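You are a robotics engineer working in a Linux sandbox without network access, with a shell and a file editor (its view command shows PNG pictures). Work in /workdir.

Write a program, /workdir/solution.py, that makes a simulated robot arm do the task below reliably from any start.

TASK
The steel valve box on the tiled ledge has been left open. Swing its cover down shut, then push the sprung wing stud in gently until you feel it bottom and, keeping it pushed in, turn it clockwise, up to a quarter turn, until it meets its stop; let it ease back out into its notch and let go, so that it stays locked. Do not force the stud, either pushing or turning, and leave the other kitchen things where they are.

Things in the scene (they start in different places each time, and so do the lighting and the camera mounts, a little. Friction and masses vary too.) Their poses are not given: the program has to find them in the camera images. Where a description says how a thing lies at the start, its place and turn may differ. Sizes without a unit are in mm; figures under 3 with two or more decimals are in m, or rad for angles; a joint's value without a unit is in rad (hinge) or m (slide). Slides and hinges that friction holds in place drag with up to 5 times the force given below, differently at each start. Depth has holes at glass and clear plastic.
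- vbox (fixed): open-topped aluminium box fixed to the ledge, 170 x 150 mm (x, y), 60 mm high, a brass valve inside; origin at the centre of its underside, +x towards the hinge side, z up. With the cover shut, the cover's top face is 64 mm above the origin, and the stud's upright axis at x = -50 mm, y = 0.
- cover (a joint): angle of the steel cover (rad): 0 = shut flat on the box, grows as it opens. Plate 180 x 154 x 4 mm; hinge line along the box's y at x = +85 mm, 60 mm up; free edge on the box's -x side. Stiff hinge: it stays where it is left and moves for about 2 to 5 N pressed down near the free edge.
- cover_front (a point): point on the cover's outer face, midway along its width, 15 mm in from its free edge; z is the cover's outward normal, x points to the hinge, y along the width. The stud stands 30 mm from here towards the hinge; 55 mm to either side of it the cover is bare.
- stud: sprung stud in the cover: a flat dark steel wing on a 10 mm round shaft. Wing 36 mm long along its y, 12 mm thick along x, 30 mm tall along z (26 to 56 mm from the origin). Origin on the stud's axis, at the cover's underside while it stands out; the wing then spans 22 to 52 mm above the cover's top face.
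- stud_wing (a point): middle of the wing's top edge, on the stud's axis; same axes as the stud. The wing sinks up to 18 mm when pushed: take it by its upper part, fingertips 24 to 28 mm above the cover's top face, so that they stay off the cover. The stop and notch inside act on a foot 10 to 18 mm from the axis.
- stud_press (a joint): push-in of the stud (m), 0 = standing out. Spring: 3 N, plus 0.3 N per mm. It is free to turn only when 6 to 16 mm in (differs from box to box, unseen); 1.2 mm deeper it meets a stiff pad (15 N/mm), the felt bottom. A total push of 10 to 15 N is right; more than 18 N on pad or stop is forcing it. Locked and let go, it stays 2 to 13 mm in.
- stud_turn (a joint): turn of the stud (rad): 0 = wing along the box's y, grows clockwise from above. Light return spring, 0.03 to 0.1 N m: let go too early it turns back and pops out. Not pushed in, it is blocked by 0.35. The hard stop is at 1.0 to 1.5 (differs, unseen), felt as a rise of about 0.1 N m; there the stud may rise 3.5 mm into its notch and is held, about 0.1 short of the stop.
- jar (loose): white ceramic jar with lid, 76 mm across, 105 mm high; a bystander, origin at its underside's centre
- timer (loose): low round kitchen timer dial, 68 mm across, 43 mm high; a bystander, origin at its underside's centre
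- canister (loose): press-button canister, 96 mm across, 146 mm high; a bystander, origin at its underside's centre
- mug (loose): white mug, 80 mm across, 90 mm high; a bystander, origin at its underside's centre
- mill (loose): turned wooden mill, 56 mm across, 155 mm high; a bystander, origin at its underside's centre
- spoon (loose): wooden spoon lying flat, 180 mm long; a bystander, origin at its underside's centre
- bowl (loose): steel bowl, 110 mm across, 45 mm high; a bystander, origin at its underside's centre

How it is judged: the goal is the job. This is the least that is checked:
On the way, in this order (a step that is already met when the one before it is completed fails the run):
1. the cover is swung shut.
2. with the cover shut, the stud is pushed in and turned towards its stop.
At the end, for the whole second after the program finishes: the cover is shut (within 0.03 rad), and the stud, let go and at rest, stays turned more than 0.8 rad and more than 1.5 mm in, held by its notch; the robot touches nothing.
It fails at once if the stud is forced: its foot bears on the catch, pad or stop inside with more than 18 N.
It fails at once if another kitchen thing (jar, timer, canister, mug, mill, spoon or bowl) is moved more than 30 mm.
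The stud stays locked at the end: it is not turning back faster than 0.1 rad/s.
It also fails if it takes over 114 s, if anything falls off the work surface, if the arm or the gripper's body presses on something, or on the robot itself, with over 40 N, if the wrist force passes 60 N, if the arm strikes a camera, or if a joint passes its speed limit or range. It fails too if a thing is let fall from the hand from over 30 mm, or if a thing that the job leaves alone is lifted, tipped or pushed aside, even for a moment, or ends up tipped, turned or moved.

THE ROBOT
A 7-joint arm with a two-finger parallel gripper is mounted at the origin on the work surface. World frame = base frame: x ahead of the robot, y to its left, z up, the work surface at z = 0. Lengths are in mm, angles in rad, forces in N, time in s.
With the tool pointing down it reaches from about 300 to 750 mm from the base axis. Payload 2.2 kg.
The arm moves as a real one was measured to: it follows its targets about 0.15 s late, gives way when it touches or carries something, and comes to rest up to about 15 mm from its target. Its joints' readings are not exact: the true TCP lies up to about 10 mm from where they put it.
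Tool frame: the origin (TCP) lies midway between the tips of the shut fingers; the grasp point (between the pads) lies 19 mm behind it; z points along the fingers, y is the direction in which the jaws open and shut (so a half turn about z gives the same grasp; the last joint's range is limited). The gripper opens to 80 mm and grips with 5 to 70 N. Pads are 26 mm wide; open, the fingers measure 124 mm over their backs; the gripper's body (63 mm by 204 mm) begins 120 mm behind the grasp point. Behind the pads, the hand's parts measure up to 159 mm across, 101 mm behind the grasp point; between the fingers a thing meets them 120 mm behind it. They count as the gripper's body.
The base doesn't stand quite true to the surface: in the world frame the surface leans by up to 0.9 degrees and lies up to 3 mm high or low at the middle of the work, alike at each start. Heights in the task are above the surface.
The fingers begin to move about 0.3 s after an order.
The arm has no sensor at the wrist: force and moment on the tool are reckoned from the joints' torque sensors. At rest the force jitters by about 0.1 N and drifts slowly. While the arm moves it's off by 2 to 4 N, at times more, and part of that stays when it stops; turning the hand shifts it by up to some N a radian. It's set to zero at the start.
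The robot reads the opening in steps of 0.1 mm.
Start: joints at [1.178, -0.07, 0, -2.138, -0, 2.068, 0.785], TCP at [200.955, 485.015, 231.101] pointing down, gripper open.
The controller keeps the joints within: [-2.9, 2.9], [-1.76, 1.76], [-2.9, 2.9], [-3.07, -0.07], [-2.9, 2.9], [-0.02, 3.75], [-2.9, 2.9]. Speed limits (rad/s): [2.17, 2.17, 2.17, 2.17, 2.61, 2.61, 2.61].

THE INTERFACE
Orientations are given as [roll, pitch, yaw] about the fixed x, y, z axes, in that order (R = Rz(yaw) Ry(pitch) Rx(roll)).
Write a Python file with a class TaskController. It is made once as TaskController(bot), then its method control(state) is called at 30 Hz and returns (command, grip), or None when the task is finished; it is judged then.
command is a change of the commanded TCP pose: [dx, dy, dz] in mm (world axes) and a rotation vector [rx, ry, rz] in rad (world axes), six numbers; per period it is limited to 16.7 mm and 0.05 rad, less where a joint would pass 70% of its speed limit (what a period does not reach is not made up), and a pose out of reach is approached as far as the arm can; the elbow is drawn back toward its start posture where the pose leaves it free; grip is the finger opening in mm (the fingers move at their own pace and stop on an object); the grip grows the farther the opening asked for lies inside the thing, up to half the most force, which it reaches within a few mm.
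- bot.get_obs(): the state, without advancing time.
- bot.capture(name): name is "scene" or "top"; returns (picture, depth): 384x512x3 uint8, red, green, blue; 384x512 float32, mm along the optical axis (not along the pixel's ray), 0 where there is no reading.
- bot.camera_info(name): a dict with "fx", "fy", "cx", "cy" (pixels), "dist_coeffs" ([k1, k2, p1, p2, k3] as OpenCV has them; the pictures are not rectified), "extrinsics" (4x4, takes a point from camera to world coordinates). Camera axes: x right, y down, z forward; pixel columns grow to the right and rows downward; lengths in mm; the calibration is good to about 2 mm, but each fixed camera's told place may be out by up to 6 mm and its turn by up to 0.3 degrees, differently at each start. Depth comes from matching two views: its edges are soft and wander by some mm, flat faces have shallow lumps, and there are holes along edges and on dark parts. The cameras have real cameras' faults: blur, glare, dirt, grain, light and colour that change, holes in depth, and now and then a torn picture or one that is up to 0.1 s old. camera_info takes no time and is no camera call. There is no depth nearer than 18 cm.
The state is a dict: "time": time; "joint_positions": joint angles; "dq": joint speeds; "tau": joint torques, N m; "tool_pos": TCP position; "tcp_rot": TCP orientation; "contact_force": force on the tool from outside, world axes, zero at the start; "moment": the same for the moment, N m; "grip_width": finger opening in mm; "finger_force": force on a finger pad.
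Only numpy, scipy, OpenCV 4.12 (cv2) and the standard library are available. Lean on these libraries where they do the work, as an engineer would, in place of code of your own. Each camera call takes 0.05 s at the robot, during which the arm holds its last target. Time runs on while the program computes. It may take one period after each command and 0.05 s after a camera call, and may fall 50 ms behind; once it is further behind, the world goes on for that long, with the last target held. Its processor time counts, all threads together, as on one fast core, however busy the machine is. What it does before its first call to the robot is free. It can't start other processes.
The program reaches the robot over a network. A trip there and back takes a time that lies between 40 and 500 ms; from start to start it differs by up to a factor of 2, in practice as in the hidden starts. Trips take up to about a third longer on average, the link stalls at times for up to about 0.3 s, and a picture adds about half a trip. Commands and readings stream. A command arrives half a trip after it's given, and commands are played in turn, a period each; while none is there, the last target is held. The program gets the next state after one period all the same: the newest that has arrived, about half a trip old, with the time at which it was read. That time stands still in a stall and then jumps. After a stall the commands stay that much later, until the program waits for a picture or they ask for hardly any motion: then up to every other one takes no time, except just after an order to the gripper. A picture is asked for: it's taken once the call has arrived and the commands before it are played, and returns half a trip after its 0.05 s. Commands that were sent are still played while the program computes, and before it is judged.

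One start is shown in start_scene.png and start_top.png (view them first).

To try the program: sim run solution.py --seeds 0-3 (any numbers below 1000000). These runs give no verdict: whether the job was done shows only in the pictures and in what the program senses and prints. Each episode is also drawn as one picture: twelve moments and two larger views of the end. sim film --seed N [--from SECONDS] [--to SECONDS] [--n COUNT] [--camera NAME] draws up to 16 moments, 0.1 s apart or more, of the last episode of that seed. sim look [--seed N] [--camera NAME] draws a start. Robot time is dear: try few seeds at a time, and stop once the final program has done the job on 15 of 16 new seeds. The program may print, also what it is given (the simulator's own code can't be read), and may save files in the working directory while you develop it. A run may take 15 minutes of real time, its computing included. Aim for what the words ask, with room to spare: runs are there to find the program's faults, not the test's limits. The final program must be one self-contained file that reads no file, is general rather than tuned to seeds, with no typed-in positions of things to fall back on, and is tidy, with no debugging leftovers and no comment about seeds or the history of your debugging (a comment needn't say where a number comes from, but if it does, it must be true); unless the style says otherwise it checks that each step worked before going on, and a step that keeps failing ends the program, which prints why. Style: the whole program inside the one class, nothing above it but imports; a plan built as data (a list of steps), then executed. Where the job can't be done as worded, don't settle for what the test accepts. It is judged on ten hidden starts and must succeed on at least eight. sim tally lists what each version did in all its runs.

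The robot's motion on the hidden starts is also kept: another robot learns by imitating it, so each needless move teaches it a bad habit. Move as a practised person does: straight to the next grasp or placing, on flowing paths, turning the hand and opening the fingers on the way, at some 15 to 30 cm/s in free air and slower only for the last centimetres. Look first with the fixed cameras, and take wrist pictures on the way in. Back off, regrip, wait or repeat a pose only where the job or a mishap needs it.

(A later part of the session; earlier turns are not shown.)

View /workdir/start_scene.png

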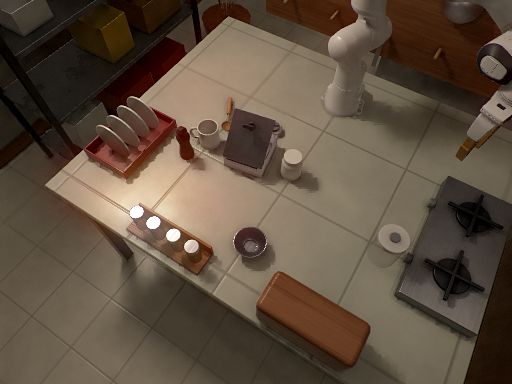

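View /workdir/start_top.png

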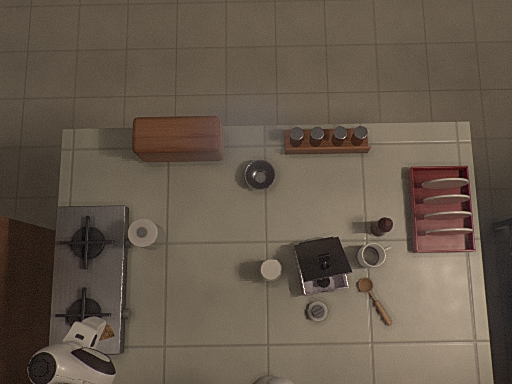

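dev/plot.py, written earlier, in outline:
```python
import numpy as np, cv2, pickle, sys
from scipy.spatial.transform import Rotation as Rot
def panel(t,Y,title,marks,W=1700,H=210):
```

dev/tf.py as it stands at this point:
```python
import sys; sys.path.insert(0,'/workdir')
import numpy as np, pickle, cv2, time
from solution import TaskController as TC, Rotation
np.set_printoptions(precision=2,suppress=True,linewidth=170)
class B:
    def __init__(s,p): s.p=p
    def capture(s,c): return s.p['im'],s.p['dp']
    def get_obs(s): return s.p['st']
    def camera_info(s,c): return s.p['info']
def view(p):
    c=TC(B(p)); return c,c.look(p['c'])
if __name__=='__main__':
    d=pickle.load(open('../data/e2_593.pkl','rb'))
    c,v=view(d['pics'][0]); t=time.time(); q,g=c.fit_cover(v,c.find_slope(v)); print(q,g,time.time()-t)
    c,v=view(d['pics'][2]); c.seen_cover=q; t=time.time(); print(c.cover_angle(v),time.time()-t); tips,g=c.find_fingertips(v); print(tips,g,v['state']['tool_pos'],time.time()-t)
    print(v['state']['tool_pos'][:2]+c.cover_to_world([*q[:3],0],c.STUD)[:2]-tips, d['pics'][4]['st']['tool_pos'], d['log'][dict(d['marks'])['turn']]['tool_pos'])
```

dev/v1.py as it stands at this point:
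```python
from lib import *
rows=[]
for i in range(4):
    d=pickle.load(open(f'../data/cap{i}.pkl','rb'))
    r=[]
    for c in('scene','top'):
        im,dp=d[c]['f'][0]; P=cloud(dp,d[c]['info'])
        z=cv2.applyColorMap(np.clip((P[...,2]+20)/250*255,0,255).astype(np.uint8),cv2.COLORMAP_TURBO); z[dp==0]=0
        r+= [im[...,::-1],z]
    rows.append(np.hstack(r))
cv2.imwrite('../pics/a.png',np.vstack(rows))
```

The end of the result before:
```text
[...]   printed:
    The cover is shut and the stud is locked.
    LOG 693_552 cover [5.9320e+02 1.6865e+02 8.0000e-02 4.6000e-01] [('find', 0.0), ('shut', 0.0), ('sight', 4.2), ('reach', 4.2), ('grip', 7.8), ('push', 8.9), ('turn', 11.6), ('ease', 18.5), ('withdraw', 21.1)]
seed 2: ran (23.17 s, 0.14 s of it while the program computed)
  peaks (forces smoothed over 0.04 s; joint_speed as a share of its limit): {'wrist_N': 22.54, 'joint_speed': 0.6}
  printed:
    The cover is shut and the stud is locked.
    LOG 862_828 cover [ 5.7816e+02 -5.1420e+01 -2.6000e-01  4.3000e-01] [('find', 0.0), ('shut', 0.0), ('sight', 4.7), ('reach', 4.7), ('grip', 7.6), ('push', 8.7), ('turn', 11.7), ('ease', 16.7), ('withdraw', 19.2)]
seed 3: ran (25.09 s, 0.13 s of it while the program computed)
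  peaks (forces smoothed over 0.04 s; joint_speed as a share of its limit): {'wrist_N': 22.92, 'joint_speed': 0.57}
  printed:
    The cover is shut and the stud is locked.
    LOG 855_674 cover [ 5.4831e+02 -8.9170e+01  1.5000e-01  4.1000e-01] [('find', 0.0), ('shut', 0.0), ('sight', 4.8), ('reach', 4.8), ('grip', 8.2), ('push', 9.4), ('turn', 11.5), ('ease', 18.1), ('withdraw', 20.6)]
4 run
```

```bash
cd /workdir/dev; cat > rep.py <<'E'
from plot import *
from tf import view, TC
import glob, os
fs=sys.argv[1:]
rows=[];tiles=[]
for fn in fs:
    d,A=load(fn); t=A['t']; M=dict(d['marks']); m=[(n,i/30) for n,i in d['marks']]; w=d['wing']
    P=A['tool_pos']; yaw=A['tcp_rot'][:,2]; ff=A['finger_force']; F=A['contact_force']; Mz=A['moment'][:,2]
    tag=os.path.basename(fn)[2:-4]
    if 'withdraw' not in M: print(tag,'INCOMPLETE',m); continue
    ig,ip,it,ie,iw=[M[k] for k in('grip','push','turn','ease','withdraw')]
    al=np.array([np.cos(w[3]),np.sin(w[3])]); ex=np.array([al[1],-al[0]])
    dg=(P[it]-w[:3])[:2]; orb=(P[ie]-P[it])[:2]
    pic=[p for p in d['pics'] if p['c']=='scene' and 0<p['i']<=M['reach']][-1]
    c,v=view(pic); tips,g=c.find_fingertips(v); c.seen_cover=d['seen']; loc=c.world_to_cover([*d['seen'][:3],0],np.r_[tips,64])
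    j=ie+np.argmax(ff[ie:ie+25]) ; j=max(range(ie-10,ie+25),key=lambda i:ff[i]); tr=w[3]-yaw
    k=np.arange(it,ie); base=ff[k][np.argmin(abs(tr[k]-(tr[j]-.22)))]
    print('%-8s a%.2f yaw%5.2f drag%4.1f zc%.1f press(%3.0f,%3.0f) sup%.2f off(%5.1f,%5.1f) gripdrag(%4.1f,%4.1f) orb%.1f ff%.1f in%4.1f push%4.1f/%4.1f turn%.2f rise%.2f up%.1f T%.1f'%(tag,d['cover'][3],d['cover'][2],2*np.median(ff[:M['sight']][ff[:M['sight']]>.3]),w[2]-26,loc[0],loc[1],g,*(tips-pic['st']['tool_pos'][:2]),dg@ex,dg@al,np.linalg.norm(orb),ff[ip],P[ip,2]-P[it,2],F[it,2]-F[ig,2],F[ie,2]-F[iw,2],tr[j],ff[j]-base,P[iw,2]-P[ie,2],A['time'][-1]))
    k=np.arange(it,min(ie+30,len(t)))
    rows.append(np.hstack([panel(t[k],np.clip(ff[k]-ff[it+25],-1,2),tag+' ff',m,700,170),panel(t[k],Mz[k],'Mz',m,450,170),panel(t[ig:iw+15],P[ig:iw+15,2]-w[2],'z',m,600,170)]))
    T=[]
    for p,ctr in((pic,np.r_[tips,84]),(d['pics'][-1],c.cover_to_world([*d['seen'][:3],0],[135,0,50]))):
        c,v=view(p); u=c.project(v,ctr).astype(int)-28
        a=cv2.resize(np.clip(255*(p['im']/255.)**.7,0,255).astype(np.uint8)[u[1]:u[1]+56,u[0]:u[0]+56,::-1],None,fx=4.5,fy=4.5,interpolation=cv2.INTER_CUBIC)
        if p is pic:
            R=Rot.from_euler('xyz',p['st']['tcp_rot']).as_matrix()
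            for sd in(-1,1):
                pts=np.array([(10,sd*b,-h) for h,b in zip(c.FINGER_HEIGHTS,c.FINGER_THICKNESS)])@R.T+np.r_[tips,64]
                cv2.polylines(a,[((c.project(v,pts)-u+.5)*4.5).astype(np.int32)],False,(0,255,0),1)
            cv2.putText(a,tag,(3,14),0,.5,(0,0,255))
        T.append(a)
    tiles.append(np.hstack(T))
while len(tiles)%4: tiles.append(tiles[0]*0)
cv2.imwrite('../pics/p.png',np.vstack(rows)); cv2.imwrite('../pics/a.png',np.vstack([np.hstack(tiles[i:i+4]) for i in range(0,len(tiles),4)]))
E
python3 rep.py ../data/r_*; cp ../pics/p.png ../pics/q.png; python3 plot.py ../data/r_862_828.pkl
```

View /workdir/pics/q.png

View /workdir/pics/a.png

View /workdir/pics/p.png

```text
671_767  a0.71 yaw-0.39 drag 3.8 zc67.1 press(170, 54) sup0.58 off(-17.8,  5.6) gripdrag(-4.8, 1.2) orb5.9 ff19.4 in10.0 push11.5/11.0 turn1.38 rise0.56 up5.6 T23.8
693_552  a0.46 yaw 0.08 drag 3.6 zc66.7 press(169, 60) sup1.00 off( -6.6,  2.2) gripdrag( 2.4,-0.0) orb0.6 ff18.9 in 8.8 push11.6/12.7 turn1.34 rise0.72 up4.9 T23.6
855_674  a0.41 yaw 0.15 drag 3.6 zc67.9 press(174, 57) sup0.64 off(-13.5,  1.9) gripdrag(-4.8, 0.6) orb1.3 ff18.9 in 8.8 push11.5/14.2 turn1.23 rise0.64 up5.4 T23.2
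862_828  a0.43 yaw-0.26 drag 3.8 zc66.8 press(167, 57) sup0.56 off( -9.5,  9.8) gripdrag(-1.0, 1.2) orb3.2 ff19.3 in17.0 push11.0/ 9.7 turn1.17 rise0.59 up5.8 T21.5
```

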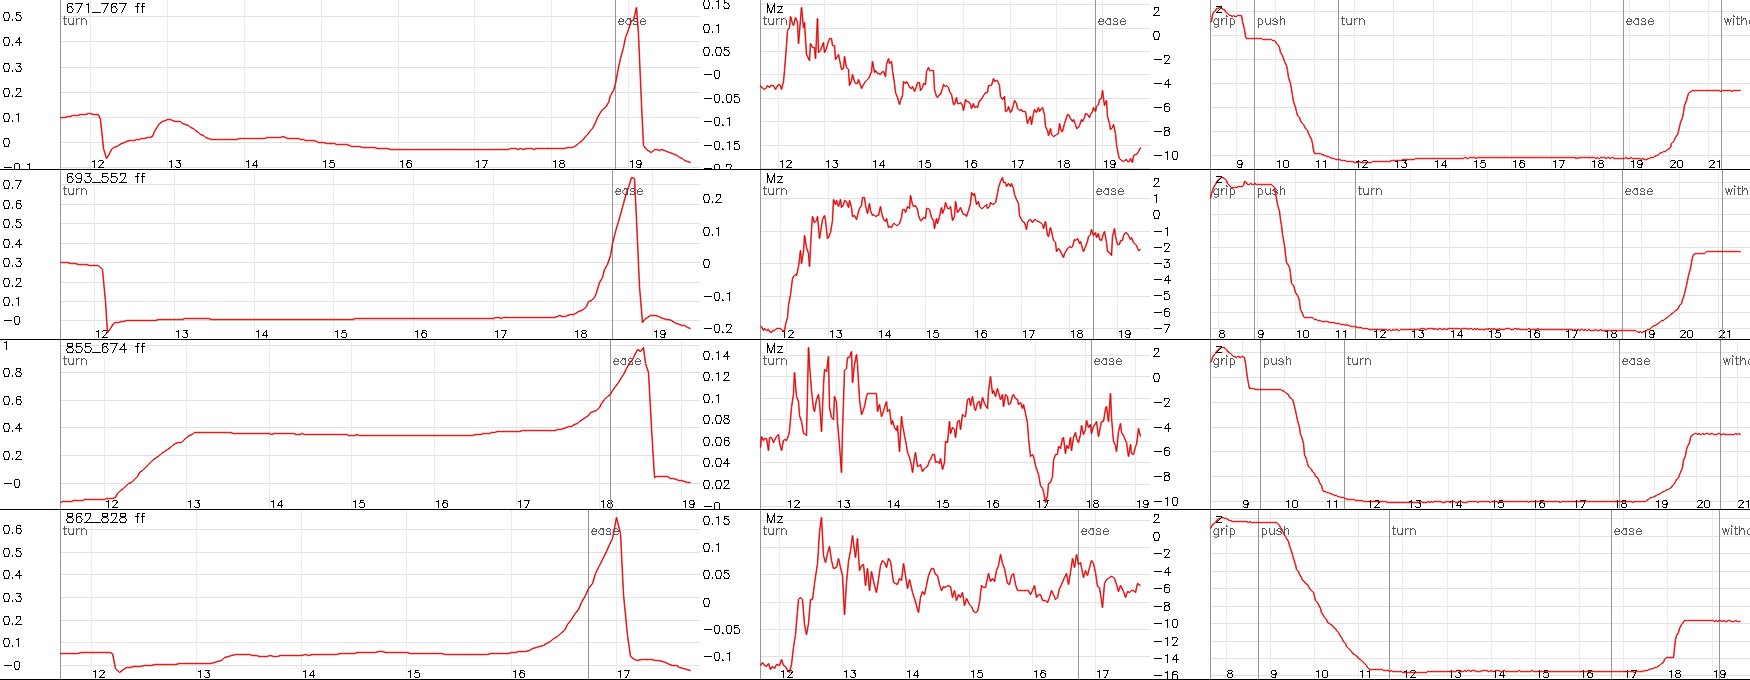

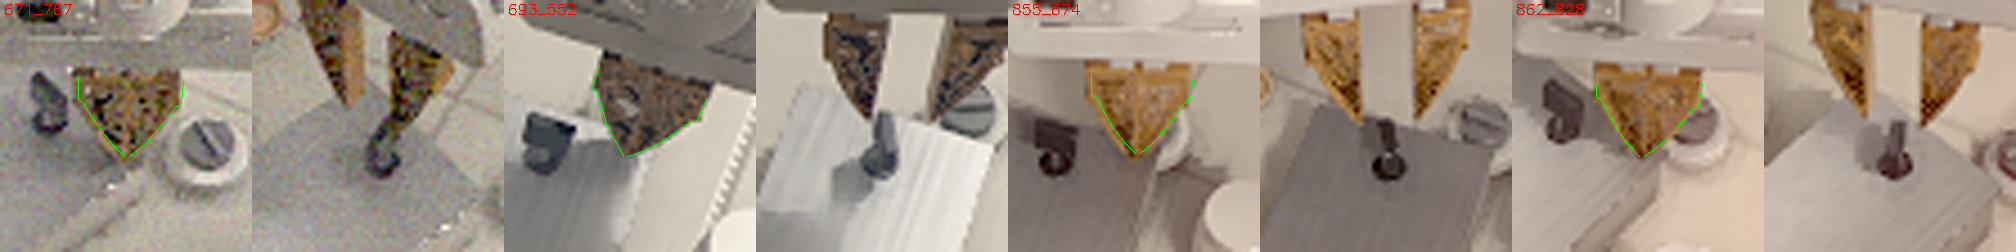

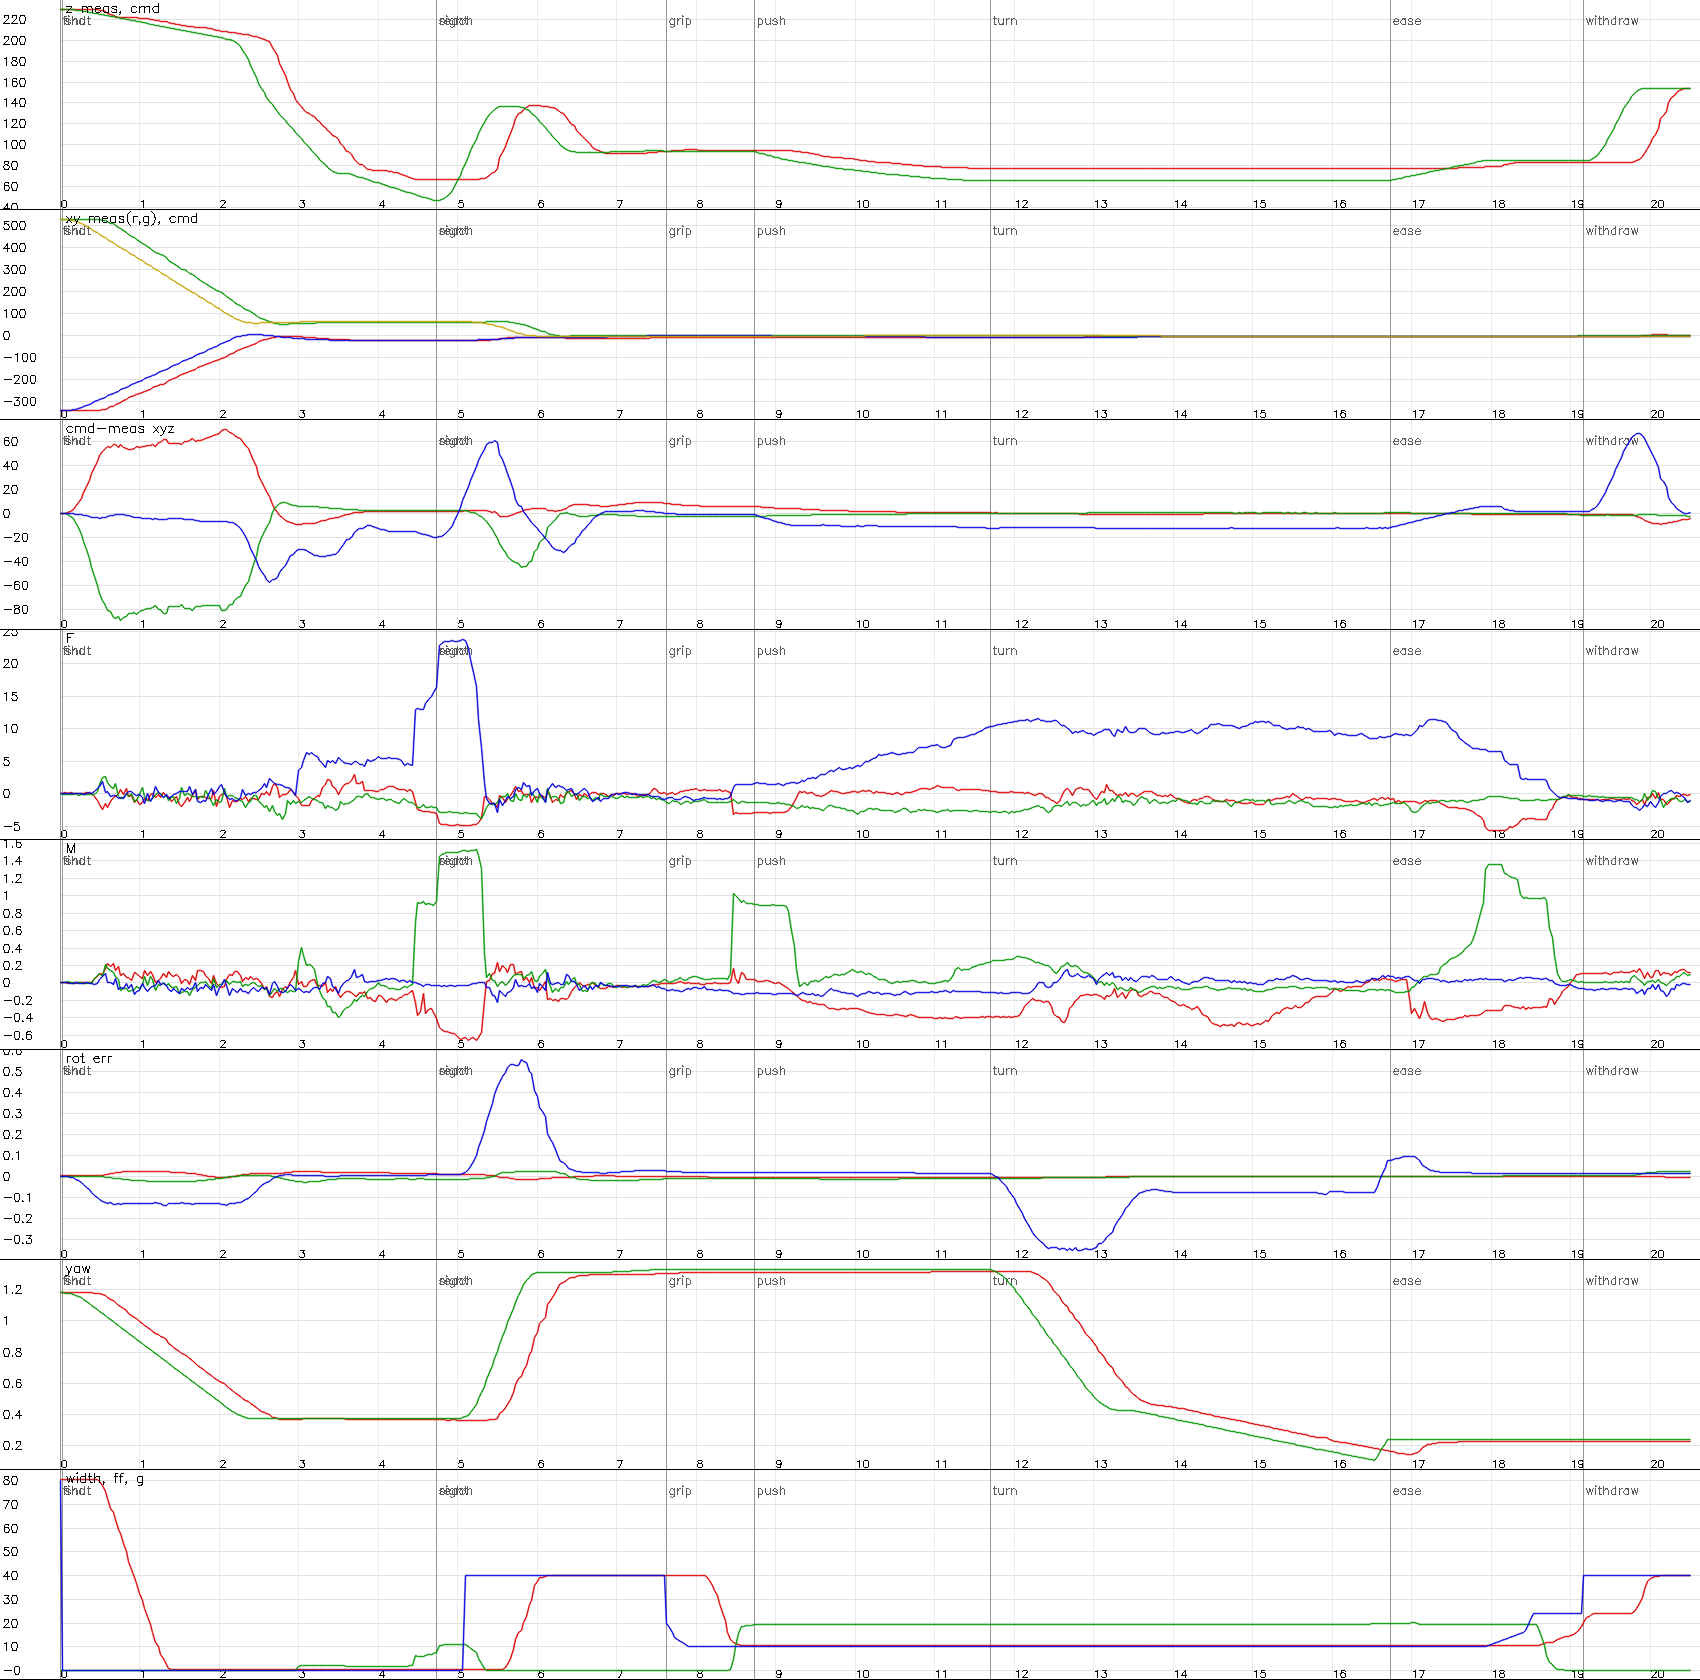

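```bash
cd /workdir/dev; cat > ft.py <<'E'
from plot import *
from tf import view, TC
import glob, os
def truth(d,A):
    # stud axis by touch: across the jaws at the start and at the end of the turn
    M=dict(d['marks']); rows=[];b=[]
    for i in range(M['turn'],M['ease'],5):
        y=A['tcp_rot'][i,2]; n=np.array([np.sin(y),-np.cos(y)]); rows.append(n); b.append(n@A['tool_pos'][i,:2])
    return np.linalg.lstsq(np.array(rows),np.array(b),rcond=None)[0]
def cases():
    for fn in sorted(glob.glob('../data/r_*')):
        d,A=load(fn); M=dict(d['marks'])
        if 'ease' not in M: continue
        pic=[p for p in d['pics'] if p['c']=='scene' and 0<p['i']<=M['reach']][-1]
        c,v=view(pic); stud=c.cover_to_world([*d['seen'][:3],0],c.STUD)[:2]
        yield os.path.basename(fn)[2:-4],c,v,pic,pic['st']['tool_pos'][:2]+stud-truth(d,A),d
if __name__=='__main__':
  T=[]
  for tag,c,v,pic,tips,d in list(cases())[:8]:
    R=Rot.from_euler('xyz',pic['st']['tcp_rot']).as_matrix()
    est,g=c.find_fingertips(v); print(tag,(est-tips)@R[:2,:2],g)
    zz,yy=np.mgrid[-125:25:.25,-60:60:.25]
    uv=c.project(v,np.stack([0*zz+10,-yy,zz],-1)@R.T+np.r_[tips,64])
    a=c.sample(pic['im'][...,::-1].copy(),uv); a=np.clip(255*(a/255.)**.7,0,255).astype(np.uint8)
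    o=c.sample(v['image']@np.float32([1,0,-1]),uv); b=cv2.cvtColor(np.clip(o*250,0,255).astype(np.uint8),cv2.COLOR_GRAY2BGR)
    for im in(a,b):
        for sd in(-1,1): cv2.polylines(im,[np.array([(240+4*sd*t,500-4*h) for h,t in zip(c.FINGER_HEIGHTS,c.FINGER_THICKNESS)],np.int32)],False,(0,255,0))
    T.append(np.vstack([a,b]))
  cv2.imwrite('../pics/a.png',np.hstack(T))
E
python3 ft.py
```

View /workdir/pics/a.png

```text
671_767 [-5.88 -1.18] 0.5833333333333334
693_552 [2.47 0.57] 1.0
855_674 [-4.79 -0.56] 0.6388888888888888
862_828 [-1.8   0.86] 0.5555555555555556
```

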